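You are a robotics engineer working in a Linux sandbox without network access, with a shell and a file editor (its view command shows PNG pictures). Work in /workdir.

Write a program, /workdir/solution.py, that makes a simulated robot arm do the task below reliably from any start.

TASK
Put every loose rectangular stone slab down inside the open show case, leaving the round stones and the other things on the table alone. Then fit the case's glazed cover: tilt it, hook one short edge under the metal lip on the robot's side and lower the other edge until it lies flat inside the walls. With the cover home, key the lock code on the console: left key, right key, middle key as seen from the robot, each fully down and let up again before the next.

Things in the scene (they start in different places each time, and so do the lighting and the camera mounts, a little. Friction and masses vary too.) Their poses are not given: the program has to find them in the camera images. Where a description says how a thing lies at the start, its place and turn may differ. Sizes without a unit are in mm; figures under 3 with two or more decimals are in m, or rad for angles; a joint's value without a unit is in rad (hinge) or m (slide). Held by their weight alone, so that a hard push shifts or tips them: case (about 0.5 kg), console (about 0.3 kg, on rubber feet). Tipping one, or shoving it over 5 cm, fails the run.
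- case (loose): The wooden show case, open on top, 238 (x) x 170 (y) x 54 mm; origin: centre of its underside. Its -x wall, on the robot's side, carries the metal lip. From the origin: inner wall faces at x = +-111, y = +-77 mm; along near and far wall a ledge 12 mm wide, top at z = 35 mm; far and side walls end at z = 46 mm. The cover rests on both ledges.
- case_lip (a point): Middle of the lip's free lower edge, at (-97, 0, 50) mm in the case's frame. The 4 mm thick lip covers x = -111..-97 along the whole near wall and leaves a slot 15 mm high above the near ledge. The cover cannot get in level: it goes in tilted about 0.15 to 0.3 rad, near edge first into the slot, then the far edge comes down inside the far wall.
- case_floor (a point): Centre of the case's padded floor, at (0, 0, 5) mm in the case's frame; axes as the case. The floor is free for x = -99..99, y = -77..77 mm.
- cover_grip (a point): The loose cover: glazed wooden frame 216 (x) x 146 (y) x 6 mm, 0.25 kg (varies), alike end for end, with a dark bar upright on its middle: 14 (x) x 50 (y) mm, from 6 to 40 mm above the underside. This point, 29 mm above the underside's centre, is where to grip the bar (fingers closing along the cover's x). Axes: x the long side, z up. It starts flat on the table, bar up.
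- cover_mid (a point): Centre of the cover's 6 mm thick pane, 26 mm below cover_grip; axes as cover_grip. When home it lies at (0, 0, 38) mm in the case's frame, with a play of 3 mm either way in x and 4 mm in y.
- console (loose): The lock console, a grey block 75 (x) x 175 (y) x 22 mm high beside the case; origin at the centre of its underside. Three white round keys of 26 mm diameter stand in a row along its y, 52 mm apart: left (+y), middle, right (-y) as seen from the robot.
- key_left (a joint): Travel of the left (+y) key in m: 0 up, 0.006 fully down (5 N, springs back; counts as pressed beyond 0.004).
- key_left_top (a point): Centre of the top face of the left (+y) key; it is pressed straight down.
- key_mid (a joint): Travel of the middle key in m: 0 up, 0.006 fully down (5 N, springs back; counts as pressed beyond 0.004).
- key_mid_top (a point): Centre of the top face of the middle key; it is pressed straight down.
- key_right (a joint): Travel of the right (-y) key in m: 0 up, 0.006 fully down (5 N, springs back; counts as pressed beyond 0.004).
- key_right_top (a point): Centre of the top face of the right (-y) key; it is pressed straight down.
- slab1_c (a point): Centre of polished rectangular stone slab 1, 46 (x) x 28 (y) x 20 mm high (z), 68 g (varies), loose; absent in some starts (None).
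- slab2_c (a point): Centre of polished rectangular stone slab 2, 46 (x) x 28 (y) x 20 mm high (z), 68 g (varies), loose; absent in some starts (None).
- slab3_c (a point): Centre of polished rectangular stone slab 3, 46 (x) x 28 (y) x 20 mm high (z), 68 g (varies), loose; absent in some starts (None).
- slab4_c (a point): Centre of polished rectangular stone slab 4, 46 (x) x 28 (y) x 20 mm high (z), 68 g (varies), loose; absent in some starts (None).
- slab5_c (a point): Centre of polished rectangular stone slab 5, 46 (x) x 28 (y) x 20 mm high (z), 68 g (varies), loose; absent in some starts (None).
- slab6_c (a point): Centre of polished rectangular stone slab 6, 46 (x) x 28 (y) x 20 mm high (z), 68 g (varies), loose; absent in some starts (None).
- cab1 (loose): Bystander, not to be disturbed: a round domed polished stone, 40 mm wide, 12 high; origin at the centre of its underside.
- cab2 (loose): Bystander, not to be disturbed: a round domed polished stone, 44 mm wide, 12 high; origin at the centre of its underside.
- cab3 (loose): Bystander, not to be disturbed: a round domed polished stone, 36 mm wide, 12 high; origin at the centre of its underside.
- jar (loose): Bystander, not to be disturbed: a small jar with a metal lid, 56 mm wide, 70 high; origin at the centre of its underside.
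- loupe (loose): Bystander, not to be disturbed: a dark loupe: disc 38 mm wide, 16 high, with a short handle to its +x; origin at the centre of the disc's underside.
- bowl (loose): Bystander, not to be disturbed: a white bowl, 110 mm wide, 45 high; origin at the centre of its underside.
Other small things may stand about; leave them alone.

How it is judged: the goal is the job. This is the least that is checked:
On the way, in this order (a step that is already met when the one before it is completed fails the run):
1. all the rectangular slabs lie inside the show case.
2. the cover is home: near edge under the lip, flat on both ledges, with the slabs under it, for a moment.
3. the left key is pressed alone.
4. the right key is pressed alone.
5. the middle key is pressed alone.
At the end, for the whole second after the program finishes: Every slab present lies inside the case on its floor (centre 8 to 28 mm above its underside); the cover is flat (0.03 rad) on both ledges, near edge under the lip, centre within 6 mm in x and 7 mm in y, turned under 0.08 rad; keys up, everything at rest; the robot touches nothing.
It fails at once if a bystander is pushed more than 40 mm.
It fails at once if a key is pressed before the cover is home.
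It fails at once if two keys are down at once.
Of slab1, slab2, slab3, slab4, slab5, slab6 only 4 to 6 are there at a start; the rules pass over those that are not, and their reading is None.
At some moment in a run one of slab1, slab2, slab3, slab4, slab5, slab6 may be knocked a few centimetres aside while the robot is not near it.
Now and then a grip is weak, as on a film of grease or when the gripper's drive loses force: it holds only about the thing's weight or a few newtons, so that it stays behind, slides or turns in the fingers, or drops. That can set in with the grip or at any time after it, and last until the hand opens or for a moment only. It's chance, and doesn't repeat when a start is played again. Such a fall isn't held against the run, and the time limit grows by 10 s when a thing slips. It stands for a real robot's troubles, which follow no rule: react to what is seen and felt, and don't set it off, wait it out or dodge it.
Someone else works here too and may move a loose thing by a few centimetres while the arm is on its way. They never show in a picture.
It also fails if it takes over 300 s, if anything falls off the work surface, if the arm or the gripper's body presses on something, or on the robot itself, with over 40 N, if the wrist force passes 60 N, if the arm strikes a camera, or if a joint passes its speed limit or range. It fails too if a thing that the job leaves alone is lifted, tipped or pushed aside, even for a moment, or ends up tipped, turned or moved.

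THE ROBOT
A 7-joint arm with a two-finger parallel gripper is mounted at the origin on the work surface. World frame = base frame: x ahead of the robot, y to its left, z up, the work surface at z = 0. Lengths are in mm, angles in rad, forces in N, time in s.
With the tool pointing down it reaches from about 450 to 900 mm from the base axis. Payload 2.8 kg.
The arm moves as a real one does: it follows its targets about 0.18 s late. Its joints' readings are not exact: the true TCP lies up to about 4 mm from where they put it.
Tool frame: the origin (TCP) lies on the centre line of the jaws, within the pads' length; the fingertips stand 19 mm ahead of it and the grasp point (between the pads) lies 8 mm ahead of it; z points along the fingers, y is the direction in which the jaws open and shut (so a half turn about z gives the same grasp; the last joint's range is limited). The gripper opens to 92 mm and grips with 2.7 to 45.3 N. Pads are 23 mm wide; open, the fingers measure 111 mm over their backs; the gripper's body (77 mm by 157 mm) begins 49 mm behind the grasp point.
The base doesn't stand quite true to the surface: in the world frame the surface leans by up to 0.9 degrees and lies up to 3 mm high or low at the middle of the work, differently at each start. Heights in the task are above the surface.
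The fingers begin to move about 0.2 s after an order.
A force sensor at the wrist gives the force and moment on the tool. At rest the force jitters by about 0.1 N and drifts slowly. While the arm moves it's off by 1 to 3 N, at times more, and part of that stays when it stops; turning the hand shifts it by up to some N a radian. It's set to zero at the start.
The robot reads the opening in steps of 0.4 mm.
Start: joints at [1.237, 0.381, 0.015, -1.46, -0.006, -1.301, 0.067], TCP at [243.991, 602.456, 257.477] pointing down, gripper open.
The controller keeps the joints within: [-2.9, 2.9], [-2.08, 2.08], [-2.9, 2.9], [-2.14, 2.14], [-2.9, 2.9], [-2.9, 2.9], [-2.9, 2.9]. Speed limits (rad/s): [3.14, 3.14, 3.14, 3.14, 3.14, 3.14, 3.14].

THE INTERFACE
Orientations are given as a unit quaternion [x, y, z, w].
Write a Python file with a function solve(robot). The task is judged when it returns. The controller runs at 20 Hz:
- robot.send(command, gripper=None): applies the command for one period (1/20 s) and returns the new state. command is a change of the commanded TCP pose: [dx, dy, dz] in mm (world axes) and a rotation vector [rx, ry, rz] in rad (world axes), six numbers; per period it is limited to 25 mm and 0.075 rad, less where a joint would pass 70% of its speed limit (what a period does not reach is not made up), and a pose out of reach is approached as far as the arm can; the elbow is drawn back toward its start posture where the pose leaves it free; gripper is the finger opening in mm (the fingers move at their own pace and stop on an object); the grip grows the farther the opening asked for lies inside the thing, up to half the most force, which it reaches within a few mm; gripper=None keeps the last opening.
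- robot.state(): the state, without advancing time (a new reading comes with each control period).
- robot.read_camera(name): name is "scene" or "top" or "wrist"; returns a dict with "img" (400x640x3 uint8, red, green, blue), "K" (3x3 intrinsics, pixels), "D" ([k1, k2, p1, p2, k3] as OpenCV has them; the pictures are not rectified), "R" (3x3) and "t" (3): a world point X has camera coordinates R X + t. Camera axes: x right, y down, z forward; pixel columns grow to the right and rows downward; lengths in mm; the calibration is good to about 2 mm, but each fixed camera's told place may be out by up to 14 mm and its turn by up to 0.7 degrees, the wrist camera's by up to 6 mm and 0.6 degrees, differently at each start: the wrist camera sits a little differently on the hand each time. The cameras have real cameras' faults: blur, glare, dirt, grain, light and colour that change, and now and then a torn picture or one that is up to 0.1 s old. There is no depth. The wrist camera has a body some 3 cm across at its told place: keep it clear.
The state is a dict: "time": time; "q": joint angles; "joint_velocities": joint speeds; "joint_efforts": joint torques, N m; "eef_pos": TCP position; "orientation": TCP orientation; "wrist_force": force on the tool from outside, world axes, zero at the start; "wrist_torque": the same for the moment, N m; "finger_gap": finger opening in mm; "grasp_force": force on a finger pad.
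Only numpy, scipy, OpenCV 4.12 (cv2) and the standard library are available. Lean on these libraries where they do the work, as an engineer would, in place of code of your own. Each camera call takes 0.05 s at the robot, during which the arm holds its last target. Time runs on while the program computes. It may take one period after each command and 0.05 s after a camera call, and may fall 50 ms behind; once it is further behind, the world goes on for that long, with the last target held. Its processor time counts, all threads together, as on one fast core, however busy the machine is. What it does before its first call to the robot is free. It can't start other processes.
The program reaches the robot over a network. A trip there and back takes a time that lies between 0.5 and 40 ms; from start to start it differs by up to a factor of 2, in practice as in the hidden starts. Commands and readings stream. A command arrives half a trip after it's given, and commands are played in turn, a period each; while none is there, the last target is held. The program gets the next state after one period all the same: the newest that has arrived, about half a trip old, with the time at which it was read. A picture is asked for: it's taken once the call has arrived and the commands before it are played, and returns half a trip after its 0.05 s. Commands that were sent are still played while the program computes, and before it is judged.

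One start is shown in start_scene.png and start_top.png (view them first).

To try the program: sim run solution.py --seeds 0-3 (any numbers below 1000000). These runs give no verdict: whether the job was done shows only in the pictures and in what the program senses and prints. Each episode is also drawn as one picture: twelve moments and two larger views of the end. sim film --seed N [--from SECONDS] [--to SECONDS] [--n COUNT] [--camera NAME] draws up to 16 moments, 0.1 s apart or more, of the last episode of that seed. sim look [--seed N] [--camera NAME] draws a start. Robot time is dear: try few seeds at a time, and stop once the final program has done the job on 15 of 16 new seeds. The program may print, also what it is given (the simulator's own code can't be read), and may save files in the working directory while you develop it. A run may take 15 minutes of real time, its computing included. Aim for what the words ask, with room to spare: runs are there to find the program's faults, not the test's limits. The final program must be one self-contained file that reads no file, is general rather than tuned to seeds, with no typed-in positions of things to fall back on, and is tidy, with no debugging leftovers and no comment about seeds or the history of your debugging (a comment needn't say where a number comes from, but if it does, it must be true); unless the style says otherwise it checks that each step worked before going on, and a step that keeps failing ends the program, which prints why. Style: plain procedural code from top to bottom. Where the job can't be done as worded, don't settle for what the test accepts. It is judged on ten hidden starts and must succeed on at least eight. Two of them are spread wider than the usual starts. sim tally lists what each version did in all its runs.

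View /workdir/start_scene.png

View /workdir/start_top.png

```bash
cd /workdir; ls -la; sim --help; sim run --help; sim look --help; sim film --help; nproc; python3 -V
```

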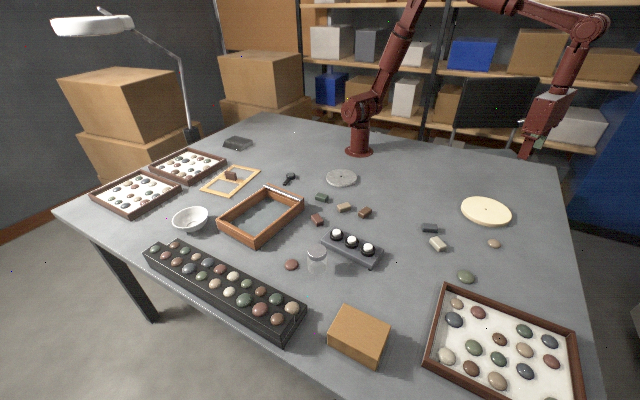

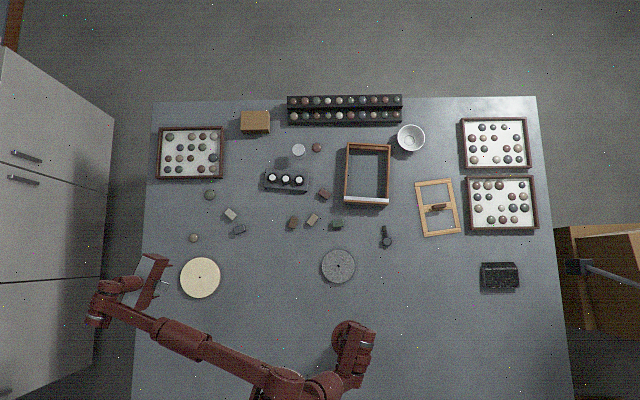

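```text
total 992
drwxr-xr-x  3 agent agent   4096 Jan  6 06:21 .
drwxr-xr-x 23 root  root    4096 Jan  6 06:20 ..
drwxr-xr-x  2 agent agent   4096 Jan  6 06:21 pics
-rw-r--r--  1 agent agent 449706 Jan  1  1970 start_scene.png
-rw-r--r--  1 agent agent 552406 Jan  1  1970 start_top.png
usage: sim [-h] {run,look,film,tally} ...

positional arguments:
  {run,look,film,tally}

options:
  -h, --help            show this help message and exit
usage: sim run [-h] [--seeds SEEDS] [--film] program

positional arguments:
  program

options:
  -h, --help     show this help message and exit
  --seeds SEEDS
  --film
usage: sim look [-h] [--seed SEED] [--camera CAMERA]

options:
  -h, --help       show this help message and exit
  --seed SEED
  --camera CAMERA
usage: sim film [-h] [--seed SEED] [--from START] [--to STOP] [--n N]
                [--camera CAMERA]

options:
  -h, --help       show this help message and exit
  --seed SEED
  --from START
  --to STOP
  --n N
  --camera CAMERA
4
Python 3.13.15
```

```bash
cd /workdir; for s in 0 1 2 3 4 5; do sim look --seed $s; done; sim look --seed 0 --camera wrist; ls pics; python3 -c "import matplotlib, PIL"; sim tally
```

```text
picture: /workdir/pics/look_1.png
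picture: /workdir/pics/look_2.png
picture: /workdir/pics/look_3.png
picture: /workdir/pics/look_4.png
picture: /workdir/pics/look_5.png
picture: /workdir/pics/look_6.png
picture: /workdir/pics/look_7.png
look_1.png
look_2.png
look_3.png
look_4.png
look_5.png
look_6.png
look_7.png
no runs yet
Traceback (most recent call last):
  File "<string>", line 1, in <module>
    import matplotlib, PIL
ModuleNotFoundError: No module named 'matplotlib'
```

View /workdir/pics/look_1.png

View /workdir/pics/look_2.png

View /workdir/pics/look_7.png

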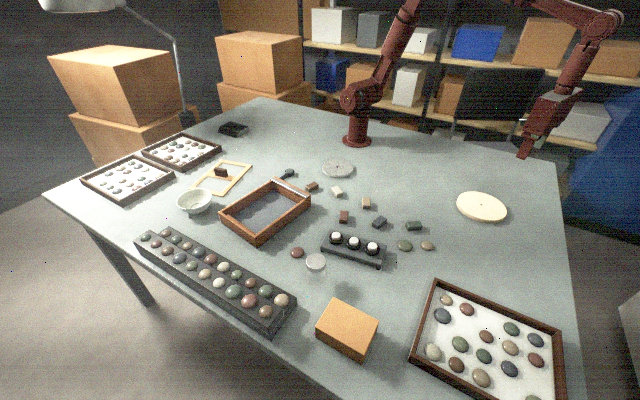

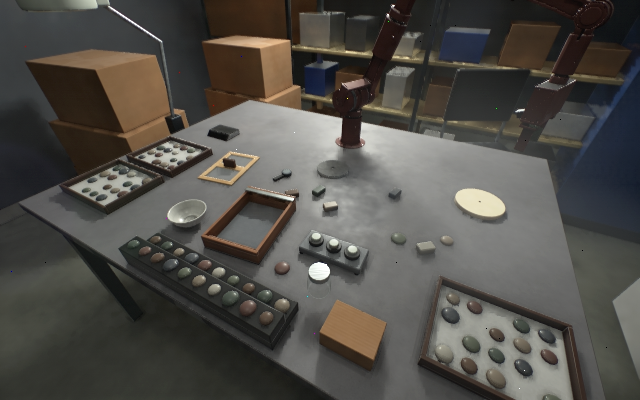

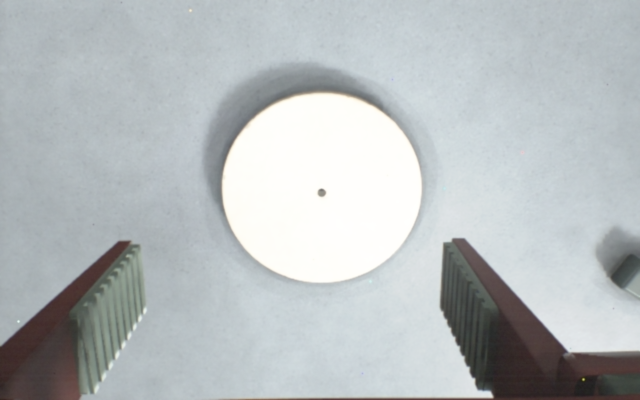

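```bash
cd /workdir; mkdir -p d; for s in 0 1 2 3 4 5 6 7 8 9 10 11; do p=$(sim look --seed $s --camera top | cut -d' ' -f2); cp $p d/top_$s.png; done
python3 -c "
import cv2,numpy as np
ims=[cv2.resize(cv2.imread(f'd/top_{s}.png')[70:330,130:570],None,fx=1.5,fy=1.5,interpolation=cv2.INTER_CUBIC) for s in range(12)]
cv2.imwrite('d/m.png',np.vstack([np.hstack(ims[i:i+3]) for i in range(0,12,3)]))"
cat > probe.py <<'E'
import numpy as np
np.set_printoptions(precision=4,suppress=True)
def solve(robot):
    print(robot.state())
    for n in ['scene','top','wrist']:
        c=robot.read_camera(n)
        print(n,c.keys(),c['K'],c['D'],c['R'],c['t'],-np.array(c['R']).T@c['t'])
E
sim run probe.py --seeds 0
```

View /workdir/d/m.png

```text
seed 0: ran (1.45 s)
  peaks (forces smoothed over 0.04 s; joint_speed as a share of its limit): {'wrist_N': 0.04, 'joint_speed': 0.0}
  printed:
    {'time': 0.0, 'q': array([ 1.2392,  0.3837,  0.0178, -1.46  , -0.0031, -1.2982,  0.0683]), 'joint_velocities': array([-0.0028, -0.0011, -0.002 ,  0.0004,  0.002 ,  0.0047,  0.0002]), 'joint_efforts': array([ -0.0557, -21.2128,  -1.038 ,  11.9711,  -0.544 ,  -0.0608,
             0.0143]), 'eef_pos': array([241.144 , 604.5692, 255.4081]), 'orientation': array([ 0.8286,  0.5598, -0.0012, -0.0014]), 'wrist_force': array([0., 0., 0.]), 'wrist_torque': array([-0.0018, -0.0012, -0.0028]), 'grasp_force': 0.0, 'finger_gap': 91.568}
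    scene dict_keys(['img', 'K', 'D', 'R', 't']) [[275.2222   0.     319.5   ]
     [  0.     275.2222 199.5   ]
     [  0.       0.       1.    ]] [-0.0033  0.0014  0.      0.      0.    ] [[-0.5035  0.8637  0.0214]
     [ 0.5386  0.3332 -0.7739]
     [-0.6756 -0.3781 -0.633 ]] [ 167.4152 -264.3664 1305.0915] [1108.3422  436.9691  617.9134]
    top dict_keys(['img', 'K', 'D', 'R', 't']) [[366.35   0.   321.98]
     [  0.   366.46 193.03]
     [  0.     0.     1.  ]] [-0.0326  0.0369 -0.0002 -0.0002 -0.0128] [[-0.013  -0.9999 -0.0078]
     [-0.9865  0.0141 -0.1634]
     [ 0.1635  0.0056 -0.9865]] [  96.3839  535.8561 1353.2643] [ 308.5491   81.2786 1423.3576]
    wrist dict_keys(['img', 'K', 'D', 'R', 't']) [[492.    0.  319.6]
     [  0.  492.  169. ]
     [  0.    0.    1. ]] [ 0.16 -0.22  0.    0.    0.  ] [[ 0.9279 -0.3727 -0.0045]
     [-0.3585 -0.8958  0.2629]
     [-0.102  -0.2424 -0.9648]] [ -7.8496 593.522  554.7811] [276.6241 663.1783 379.1908]
1 run
```

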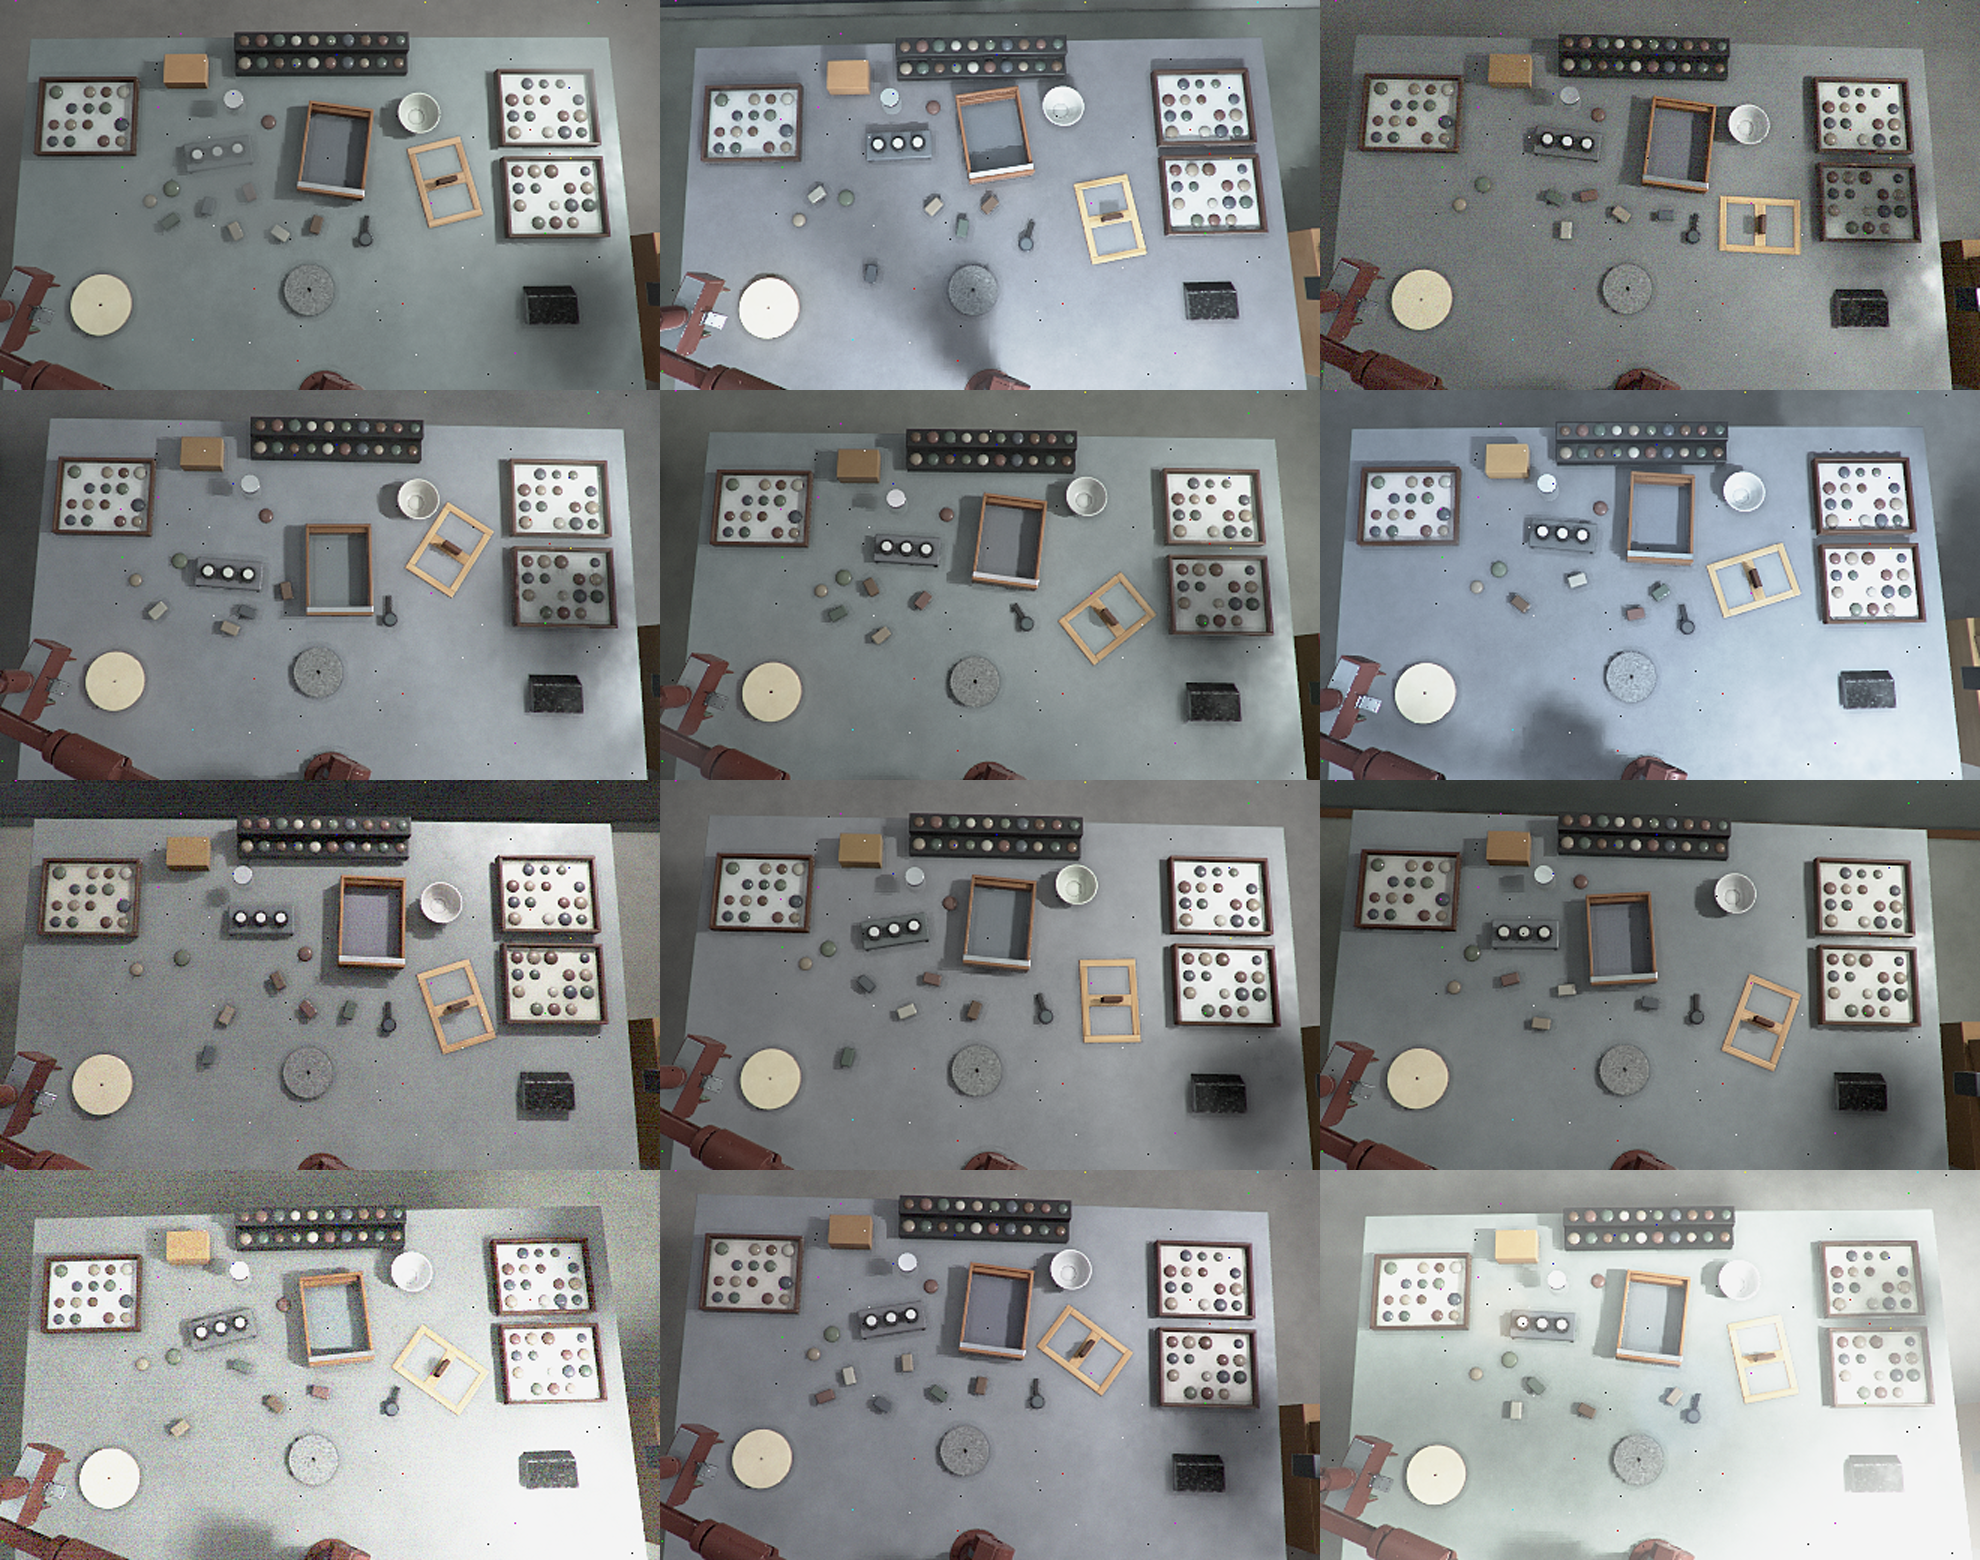

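```bash
cd /workdir; cat > probe.py <<'E'
import numpy as np, pickle, time
from scipy.spatial.transform import Rotation as Ro
np.set_printoptions(precision=3,suppress=True,linewidth=200)
def down(yaw): return Ro.from_euler('z',yaw)*Ro.from_euler('x',np.pi)
def solve(robot):
    s=robot.state(); P=np.array(s['eef_pos']); Q=Ro.from_quat(s['orientation']); rec=[]; log=[]
    def shot(n,tag,k=1):
        for i in range(k):
            c=robot.read_camera(n); c['state']=robot.state(); c['name']=n; c['tag']=tag; rec.append(c)
    def move(p,q):
        nonlocal P,Q
        d=np.array(p)-P; r=(q*Q.inv()).as_rotvec()
        n=int(max(np.linalg.norm(d)/400,np.linalg.norm(r)/1.3)*1.57*20)+6
        f=np.diff((1-np.cos(np.linspace(0,np.pi,n+1)))/2)
        for a in f: log.append(robot.send(np.r_[d*a,r*a]))
        P=np.array(p,float);Q=q
        e=[]
        for i in range(12):
            s=robot.send(np.zeros(6)); log.append(s); e.append(np.linalg.norm(s['eef_pos']-P))
        print(round(s['time'],2),p,s['eef_pos']-P,(Ro.from_quat(s['orientation'])*Q.inv()).as_rotvec(),s['q'],s['wrist_force'],np.round(e[1::2],1))
    shot('top','top',4); shot('scene','scene',2); shot('wrist','start',2)
    for p,y in [((680,380,290),0),((680,130,290),0),((680,-120,290),0),((680,-370,290),0),((620,-370,230),np.pi/2),((720,-40,230),np.pi/2),((720,-40,230),0),((720,-40,230),-np.pi/2),((740,230,150),0),((560,200,150),0),((560,50,150),0)]:
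        move(p,down(y)); shot('wrist',str((p,y)),3)
    for i in range(30): log.append(robot.send(np.zeros(6),0))
    print([round(s['finger_gap'],1) for s in log[-30:]],log[-1]['grasp_force'])
    shot('wrist','closed',2)
    for i in range(30): log.append(robot.send(np.zeros(6),50))
    shot('wrist','50',2)
    shot('scene','scene',1)
    pickle.dump((rec,log),open('d/survey_%d.pkl'%int(time.time()*1000),'wb'))
E
time sim run probe.py --seeds 0; time sim run probe.py --seeds 9 | head -3;  ls d pics
```

```text
seed 0: ran (31.3 s)
  peaks (forces smoothed over 0.04 s; joint_speed as a share of its limit): {'wrist_N': 1.1, 'joint_speed': 0.36}
  printed:
    3.21 (680, 380, 290) [2.312 1.014 0.926] [-0.004  0.     0.001] [ 0.607  0.674 -0.088 -0.958  0.051 -1.514  0.534] [ 6.684 -7.129 -0.176] [4.1 4.2 3.8 2.9 2.4 2.7]
    5.21 (680, 130, 290) [2.469 0.688 1.993] [-0.003 -0.001  0.002] [ 0.298  0.473 -0.074 -1.263  0.031 -1.407  0.225] [ 6.843 -7.308 -0.29 ] [4.4 4.  4.  3.6 3.3 3.2]
    7.22 (680, -120, 290) [3.857 0.655 1.592] [-0.003 -0.     0.002] [-0.072  0.469 -0.062 -1.268  0.025 -1.405 -0.133] [ 6.668 -6.26  -0.146] [3.2 3.3 3.6 3.6 4.  4.2]
    9.22 (680, -370, 290) [4.748 0.72  1.962] [-0.003 -0.001  0.003] [-0.447  0.644  0.011 -0.993 -0.009 -1.502 -0.44 ] [ 6.569 -7.168 -0.375] [2.9 3.3 3.9 4.2 4.9 5.2]
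    12.12 (620, -370, 230) [ 1.824 -1.633  1.883] [ 0.001 -0.002 -0.002] [-0.608  0.522  0.19  -1.306 -0.095 -1.322 -1.988] [-2.996 -0.061  0.036] [4.2 4.1 4.1 3.8 3.4 3.1]
    14.53 (720, -40, 230) [ 2.823 -2.704  2.07 ] [ 0.    -0.004 -0.003] [-0.114  0.522  0.169 -1.305 -0.087 -1.318 -1.513] [-3.362  0.017  0.191] [4.6 4.4 4.5 4.6 4.5 4.4]
    17.43 (720, -40, 230) [ 3.307 -1.979  1.613] [-0.004  0.    -0.002] [ 0.045  0.561 -0.072 -1.257  0.035 -1.324 -0.022] [ 6.657 -6.867 -0.347] [3.9 4.  4.1 4.4 4.3 4.2]
    20.33 (720, -40, 230) [ 3.344 -2.038  2.211] [-0.001  0.003 -0.002] [ 0.095  0.581 -0.156 -1.238  0.087 -1.333  1.516] [  0.078 -16.884  -0.07 ] [4.  3.6 3.6 4.1 4.6 4.5]
    23.23 (740, 230, 150) [ 2.835 -2.196  2.084] [-0.004 -0.001 -0.002] [ 0.233  0.681  0.198 -1.223 -0.135 -1.251  0.433] [ 6.724 -6.789  0.164] [6.2 4.5 4.2 4.2 4.2 4.1]
    24.98 (560, 200, 150) [ 3.765 -1.782  1.941] [-0.002 -0.003 -0.003] [ 0.35   0.354  0.072 -1.732 -0.033 -1.054  0.436] [ 6.611 -6.859 -0.068] [10.1  6.1  4.8  4.4  4.8  4.6]
    26.59 (560, 50, 150) [ 3.049 -0.931  2.098] [-0.003 -0.002 -0.   ] [ 0.187  0.312 -0.031 -1.795  0.007 -1.034  0.154] [ 6.459 -6.786  0.197] [3.8 3.2 4.4 3.8 3.8 3.8]
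    [91.6, 91.6, 91.6, 91.6, 86.1, 75.7, 63.6, 51.2, 38.4, 25.6, 12.8, 4.7, 1.6, 0.4, 0.4, 0.4, 0.4, 0.4, 0.4, 0.4, 0.4, 0.4, 0.4, 0.4, 0.4, 0.4, 0.4, 0.4, 0.4, 0.4] 0.0
seed 0 drawn, picture: /workdir/pics/film_2_0.png
1 run
seed 9: ran (31.3 s)
  peaks (forces smoothed over 0.04 s; joint_speed as a share of its limit): {'wrist_N': 1.27, 'joint_speed': 0.36}
  printed:
d:
m.png
survey_1799216910312.pkl
survey_1799217059577.pkl
top_0.png
top_1.png
top_10.png
top_11.png
top_2.png
top_3.png
top_4.png
top_5.png
top_6.png
top_7.png
top_8.png
top_9.png

pics:
film_2_0.png
film_3_9.png
look_1.png
look_10.png
look_11.png
look_12.png
look_13.png
look_14.png
look_15.png
look_16.png
look_17.png
look_18.png
look_19.png
look_2.png
look_3.png
look_4.png
look_5.png
look_6.png
look_7.png
look_8.png
look_9.png

real	2m51.458s
user	0m0.137s
sys	0m0.041s

real	2m29.248s
user	0m0.119s
sys	0m0.070s
```

```bash
cd /workdir; mv d/survey_1799216910312.pkl d/s0.pkl; mv d/survey_1799217059577.pkl d/s9.pkl; cat > v.py <<'E'
import pickle,cv2,numpy as np,sys
for s in (0,9):
    rec,log=pickle.load(open(f'd/s{s}.pkl','rb'))
    seen={}
    for c in rec:
        if c['name']=='wrist' and c['tag']!='start': seen[c['tag']]=c['img'][...,::-1]
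    ims=list(seen.values())[:12]
    cv2.imwrite(f'd/w{s}.png',np.vstack([np.hstack(ims[i:i+3]) for i in range(0,12,3)]))
E
python3 v.py
```

View /workdir/d/w0.png

View /workdir/d/w9.png

View /workdir/pics/film_2_0.png

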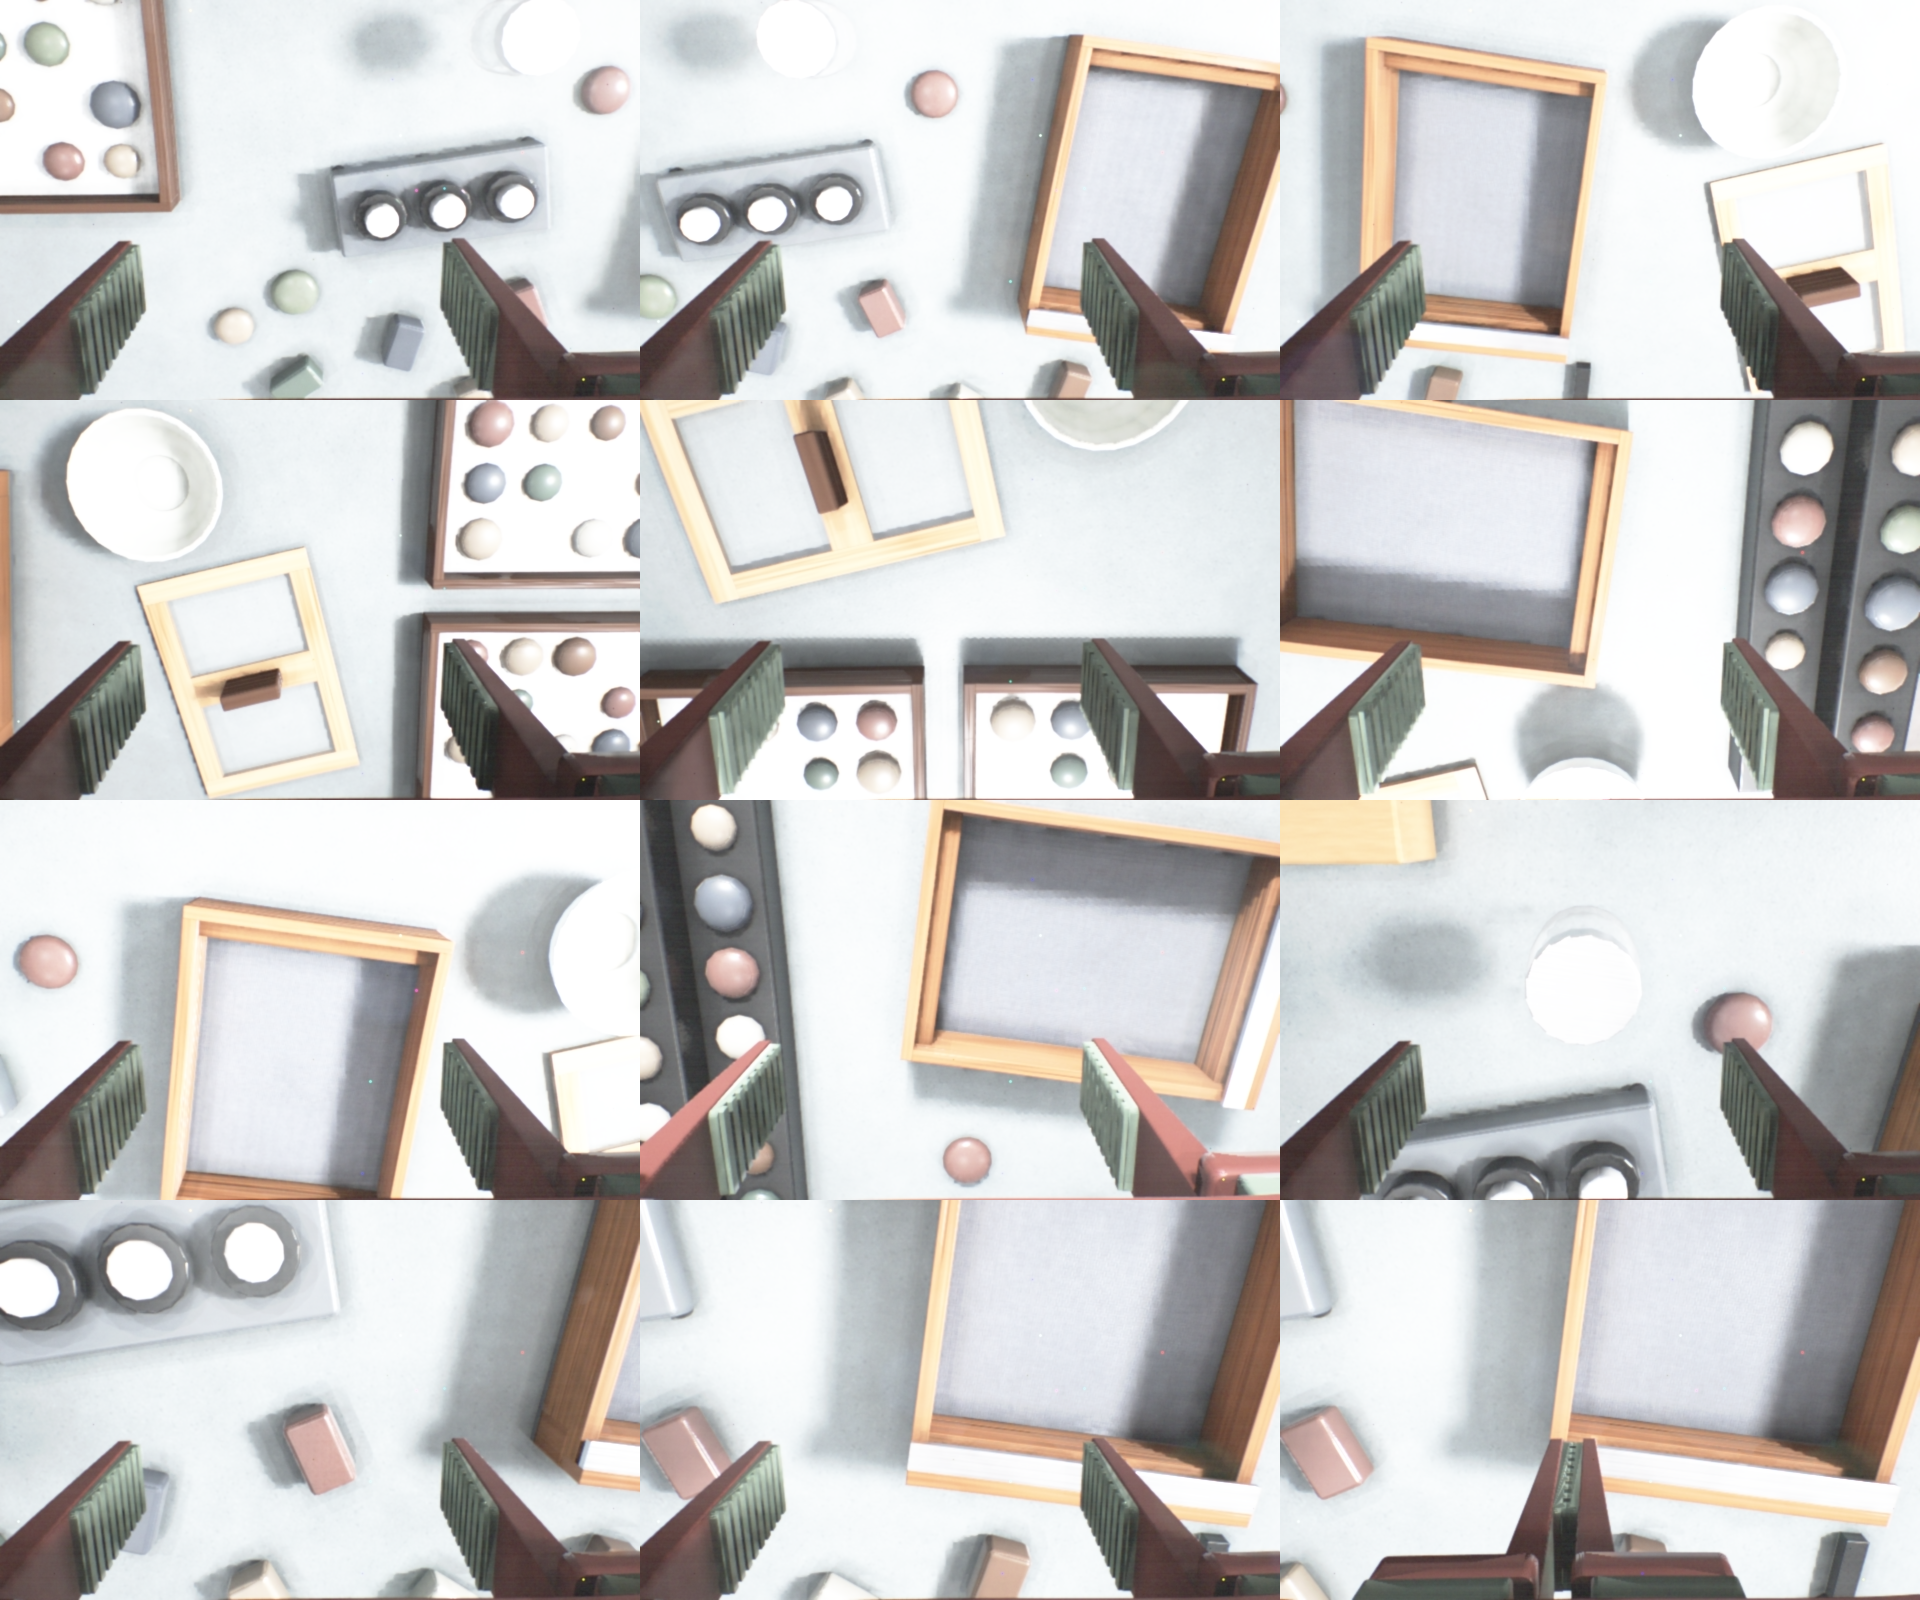

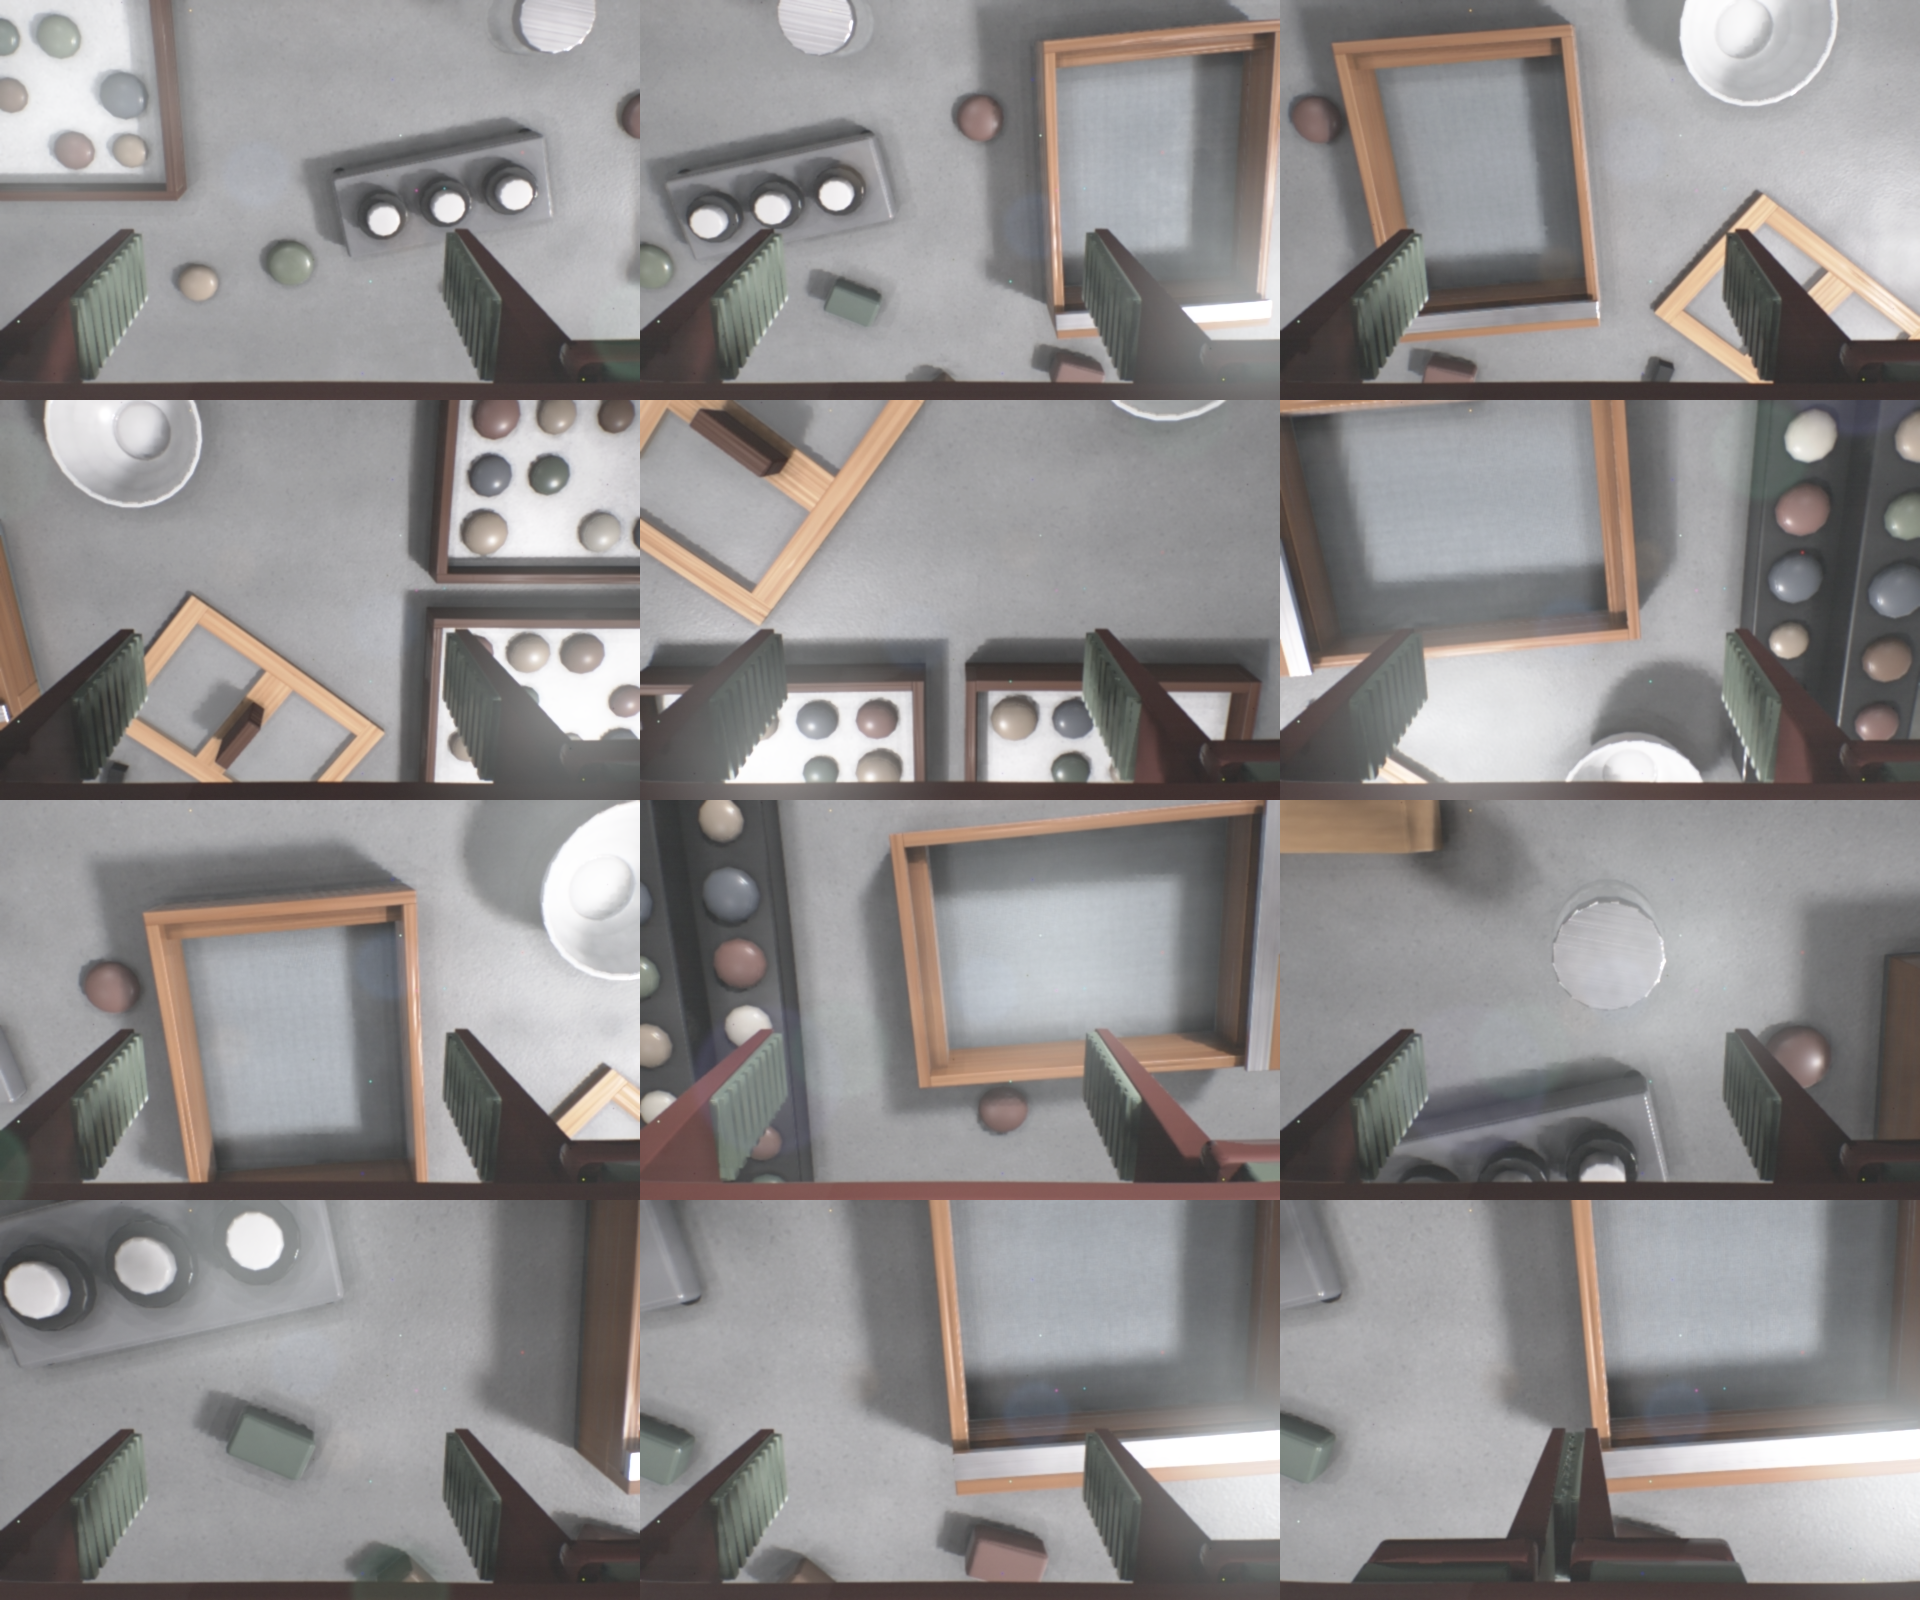

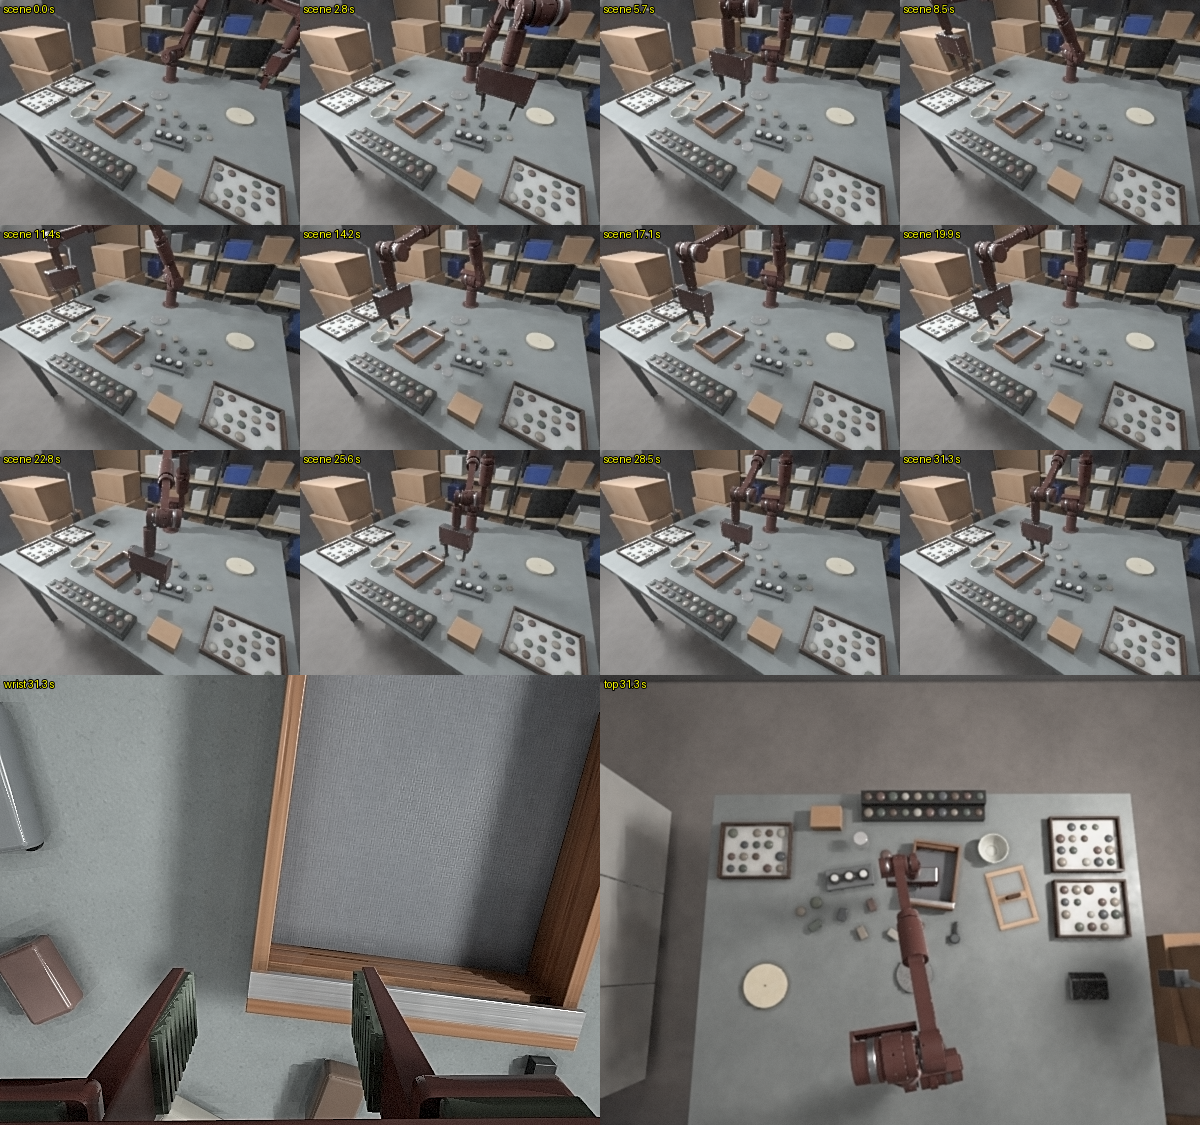

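```bash
cd /workdir; cat > v.py <<'E'
import pickle,cv2,numpy as np,sys
from scipy.spatial.transform import Rotation as Ro
np.set_printoptions(precision=3,suppress=True,linewidth=200)
for s in (0,9):
    rec,log=pickle.load(open(f'd/s{s}.pkl','rb'))
    for c in rec[6::5]:
        if c['name']!='wrist': continue
        st=c['state'];Rt=Ro.from_quat(st['orientation']).as_matrix()
        C=-c['R'].T@c['t']
        print(Rt.T@(C-st['eef_pos']),Ro.from_matrix(Rt.T@c['R'].T).as_euler('xyz'),c['K'][0],c['D'])
for s in log[60:140:2]: print(round(s['time'],2),s['eef_pos'],s['wrist_force'])
E
python3 v.py
cat > probe.py <<'E'
import numpy as np, pickle, time
from scipy.spatial.transform import Rotation as Ro
np.set_printoptions(precision=3,suppress=True,linewidth=200)
def down(yaw): return Ro.from_euler('z',yaw)*Ro.from_euler('x',np.pi)
def solve(robot):
    s=robot.state(); P=np.array(s['eef_pos']); Q=Ro.from_quat(s['orientation']); rec=[]; log=[]; T=[]
    t00=time.time()
    def shot(n,tag,k=1):
        for i in range(k):
            t=time.time(); c=robot.read_camera(n); T.append(time.time()-t); c['state']=robot.state(); c['name']=n; c['tag']=tag; rec.append(c)
    def move(p,q):
        nonlocal P,Q
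        d=np.array(p)-P; r=(q*Q.inv()).as_rotvec()
        n=int(max(np.linalg.norm(d)/450,np.linalg.norm(r)/1.3)*1.57*20)+3
        f=np.diff((1-np.cos(np.linspace(0,np.pi,n+1)))/2)
        for a in f: log.append(robot.send(np.r_[d*a,r*a]))
        P=np.array(p,float);Q=q
        for i in range(9):
            s=robot.send(np.zeros(6)); log.append(s)
    shot('top','top',1)
    for r,A in ((790,np.linspace(.9,-.7,5)),(590,np.linspace(-.7,1.0,6))):
        for a in A:
            move((r*np.cos(a),r*np.sin(a),300),down(a)); shot('wrist','survey')
    print(np.round(T,1),time.time()-t00)
    pickle.dump((rec,log),open('d/survey_%d.pkl'%int(time.time()*1000),'wb'))
E
time sim run probe.py --seeds 1-4; ls d
```

```text
[  67.529   10.581 -123.844] [-0.266 -0.001  1.57 ] [492.    0.  319.6] [ 0.16 -0.22  0.    0.    0.  ]
[  67.445    9.892 -123.811] [-0.266 -0.001  1.569] [492.    0.  319.6] [ 0.16 -0.22  0.    0.    0.  ]
[  67.522   10.109 -123.888] [-0.266 -0.001  1.569] [492.    0.  319.6] [ 0.16 -0.22  0.    0.    0.  ]
[  67.516   10.47  -123.519] [-0.265 -0.001  1.57 ] [492.    0.  319.6] [ 0.16 -0.22  0.    0.    0.  ]
[  67.701   10.489 -123.723] [-0.266 -0.001  1.57 ] [492.    0.  319.6] [ 0.16 -0.22  0.    0.    0.  ]
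[  67.473   10.499 -123.831] [-0.266 -0.001  1.57 ] [492.    0.  319.6] [ 0.16 -0.22  0.    0.    0.  ]
[  67.735   10.515 -123.871] [-0.265 -0.001  1.57 ] [492.    0.  319.6] [ 0.16 -0.22  0.    0.    0.  ]
[  67.472   10.582 -123.788] [-0.266 -0.001  1.57 ] [492.    0.  319.6] [ 0.16 -0.22  0.    0.    0.  ]
[  67.532   10.57  -123.835] [-0.266 -0.001  1.57 ] [492.    0.  319.6] [ 0.16 -0.22  0.    0.    0.  ]
[  67.513   10.488 -123.831] [-0.266 -0.001  1.57 ] [492.    0.  319.6] [ 0.16 -0.22  0.    0.    0.  ]
[  67.464   10.472 -123.9  ] [-0.266 -0.001  1.57 ] [492.    0.  319.6] [ 0.16 -0.22  0.    0.    0.  ]
[  67.407   10.447 -123.512] [-0.265 -0.001  1.57 ] [492.    0.  319.6] [ 0.16 -0.22  0.    0.    0.  ]
[  67.708   10.482 -123.742] [-0.265 -0.001  1.57 ] [492.    0.  319.6] [ 0.16 -0.22  0.    0.    0.  ]
[  67.489   10.491 -123.835] [-0.266 -0.001  1.57 ] [492.    0.  319.6] [ 0.16 -0.22  0.    0.    0.  ]
[  67.648   10.564 -123.806] [-0.266 -0.001  1.57 ] [492.    0.  319.6] [ 0.16 -0.22  0.    0.    0.  ]
[  67.533   10.574 -123.889] [-0.265 -0.001  1.57 ] [492.    0.  319.6] [ 0.16 -0.22  0.    0.    0.  ]
3.61 [682.381 373.518 291.665] [-3.409 -2.059  0.17 ]
3.71 [682.612 362.489 291.809] [-3.28  -3.937 -0.316]
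3.81 [682.832 345.561 292.   ] [-3.483 -2.409 -0.109]
3.91 [682.8   323.996 292.097] [-4.219 -3.718  0.382]
4.01 [683.23  297.04  292.375] [-2.214 -2.828 -1.093]
4.11 [683.652 267.146 292.642] [-2.455 -2.577 -1.735]
4.21 [683.857 236.573 292.793] [-1.91  -1.913  0.697]
4.31 [684.05  206.408 292.879] [-2.449 -2.104  0.979]
4.41 [684.331 177.463 292.924] [-2.151 -2.336  0.333]
4.51 [682.898 155.568 292.943] [-3.851 -2.141 -0.036]
4.61 [682.991 140.364 292.712] [-2.65  -2.657  0.144]
4.71 [682.944 131.422 292.482] [-1.68  -3.113  0.263]
4.81 [682.859 128.546 292.283] [-2.654 -2.758 -0.115]
4.91 [682.77  128.34  292.059] [-2.547 -2.164  0.082]
5.01 [682.749 128.492 291.978] [-2.825 -2.533 -0.1  ]
5.11 [682.768 128.536 291.98 ] [-2.794 -2.453  0.104]
5.21 [682.806 128.433 291.985] [-2.786 -2.509  0.007]
5.47 [682.897 127.913 291.999] [-2.736 -2.621 -0.122]
5.57 [682.673 127.215 291.974] [-2.743 -2.75   0.142]
5.67 [683.281 121.186 291.911] [-3.416 -2.911 -0.098]
5.77 [683.681 106.949 291.945] [-2.777 -2.353  0.615]
5.87 [683.782  86.615 291.942] [-1.589 -1.333 -0.204]
5.97 [684.151  60.789 292.071] [-2.339 -1.021  0.039]
6.07 [684.38   32.131 292.143] [-0.665 -3.659 -0.583]
6.17 [684.499   1.777 292.217] [-1.01  -2.958 -0.484]
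6.27 [683.61  -28.9   292.378] [-1.731 -1.947  0.115]
6.37 [682.034 -59.505 292.69 ] [-2.304 -3.623 -0.077]
6.47 [681.424 -83.97  292.95 ] [-2.252 -2.464 -0.515]
6.57 [ 681.17  -103.222  293.046] [-2.534 -1.059 -0.244]
6.67 [ 681.346 -115.963  292.926] [-3.345 -1.687  0.115]
6.77 [ 681.979 -120.602  292.518] [-2.739 -3.036 -0.231]
6.87 [ 682.546 -121.371  292.222] [-2.819 -2.729 -0.166]
6.97 [ 682.884 -121.386  292.061] [-2.851 -2.632 -0.02 ]
7.07 [ 683.196 -121.382  291.842] [-2.808 -2.498 -0.224]
7.17 [ 683.488 -121.458  291.664] [-2.82  -2.784 -0.21 ]
7.42 [ 683.955 -121.973  291.303] [-2.805 -2.808 -0.179]
7.52 [ 683.945 -122.543  291.526] [-3.069 -2.914 -0.394]
7.62 [ 683.571 -124.265  291.415] [-3.138 -0.435  0.128]
7.72 [ 681.998 -135.352  292.527] [-2.704 -2.013  0.376]
7.82 [ 682.09  -153.347  293.297] [-1.561 -1.4   -1.528]
seed 1: ran (17.47 s)
  peaks (forces smoothed over 0.04 s; joint_speed as a share of its limit): {'wrist_N': 1.95, 'joint_speed': 0.35}
  printed:
    [4.5 2.9 1.4 1.8 1.4 1.  1.4 1.5 1.7 1.5 0.6 0.7] 72.0867669582367
seed 2: ran (17.47 s)
  peaks (forces smoothed over 0.04 s; joint_speed as a share of its limit): {'wrist_N': 1.83, 'joint_speed': 0.35}
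  printed:
    [4.8 2.9 1.4 1.3 1.7 1.3 1.5 1.7 2.1 1.9 1.6 0.7] 71.50969052314758
seed 3: ran (17.47 s)
  peaks (forces smoothed over 0.04 s; joint_speed as a share of its limit): {'wrist_N': 1.82, 'joint_speed': 0.35}; upsets: ['slab1 was moved 25 mm at 12.9 s']
  printed:
    [4.2 2.8 1.6 1.5 1.5 1.2 1.3 1.4 1.5 1.6 1.2 0.7] 70.2139961719513
seed 4: ran (17.46 s)
  peaks (forces smoothed over 0.04 s; joint_speed as a share of its limit): {'wrist_N': 1.96, 'joint_speed': 0.35}
  printed:
    [4.  2.9 1.3 1.2 1.6 1.7 1.8 1.7 2.  2.  1.8 0.6] 70.30420112609863
seed 1 drawn, picture: /workdir/pics/film_7_1.png
seed 2 drawn, picture: /workdir/pics/film_7_2.png
seed 3 drawn, picture: /workdir/pics/film_7_3.png
seed 4 drawn, picture: /workdir/pics/film_7_4.png
4 run
m.png
s0.pkl
s9.pkl
survey_1799217271514.pkl
survey_1799217271535.pkl
survey_1799217271670.pkl
survey_1799217272745.pkl
top_0.png
top_1.png
top_10.png
top_11.png
top_2.png
top_3.png
top_4.png
top_5.png
top_6.png
top_7.png
top_8.png
top_9.png
w0.png
w9.png

real	1m21.909s
user	0m0.112s
sys	0m0.029s
```

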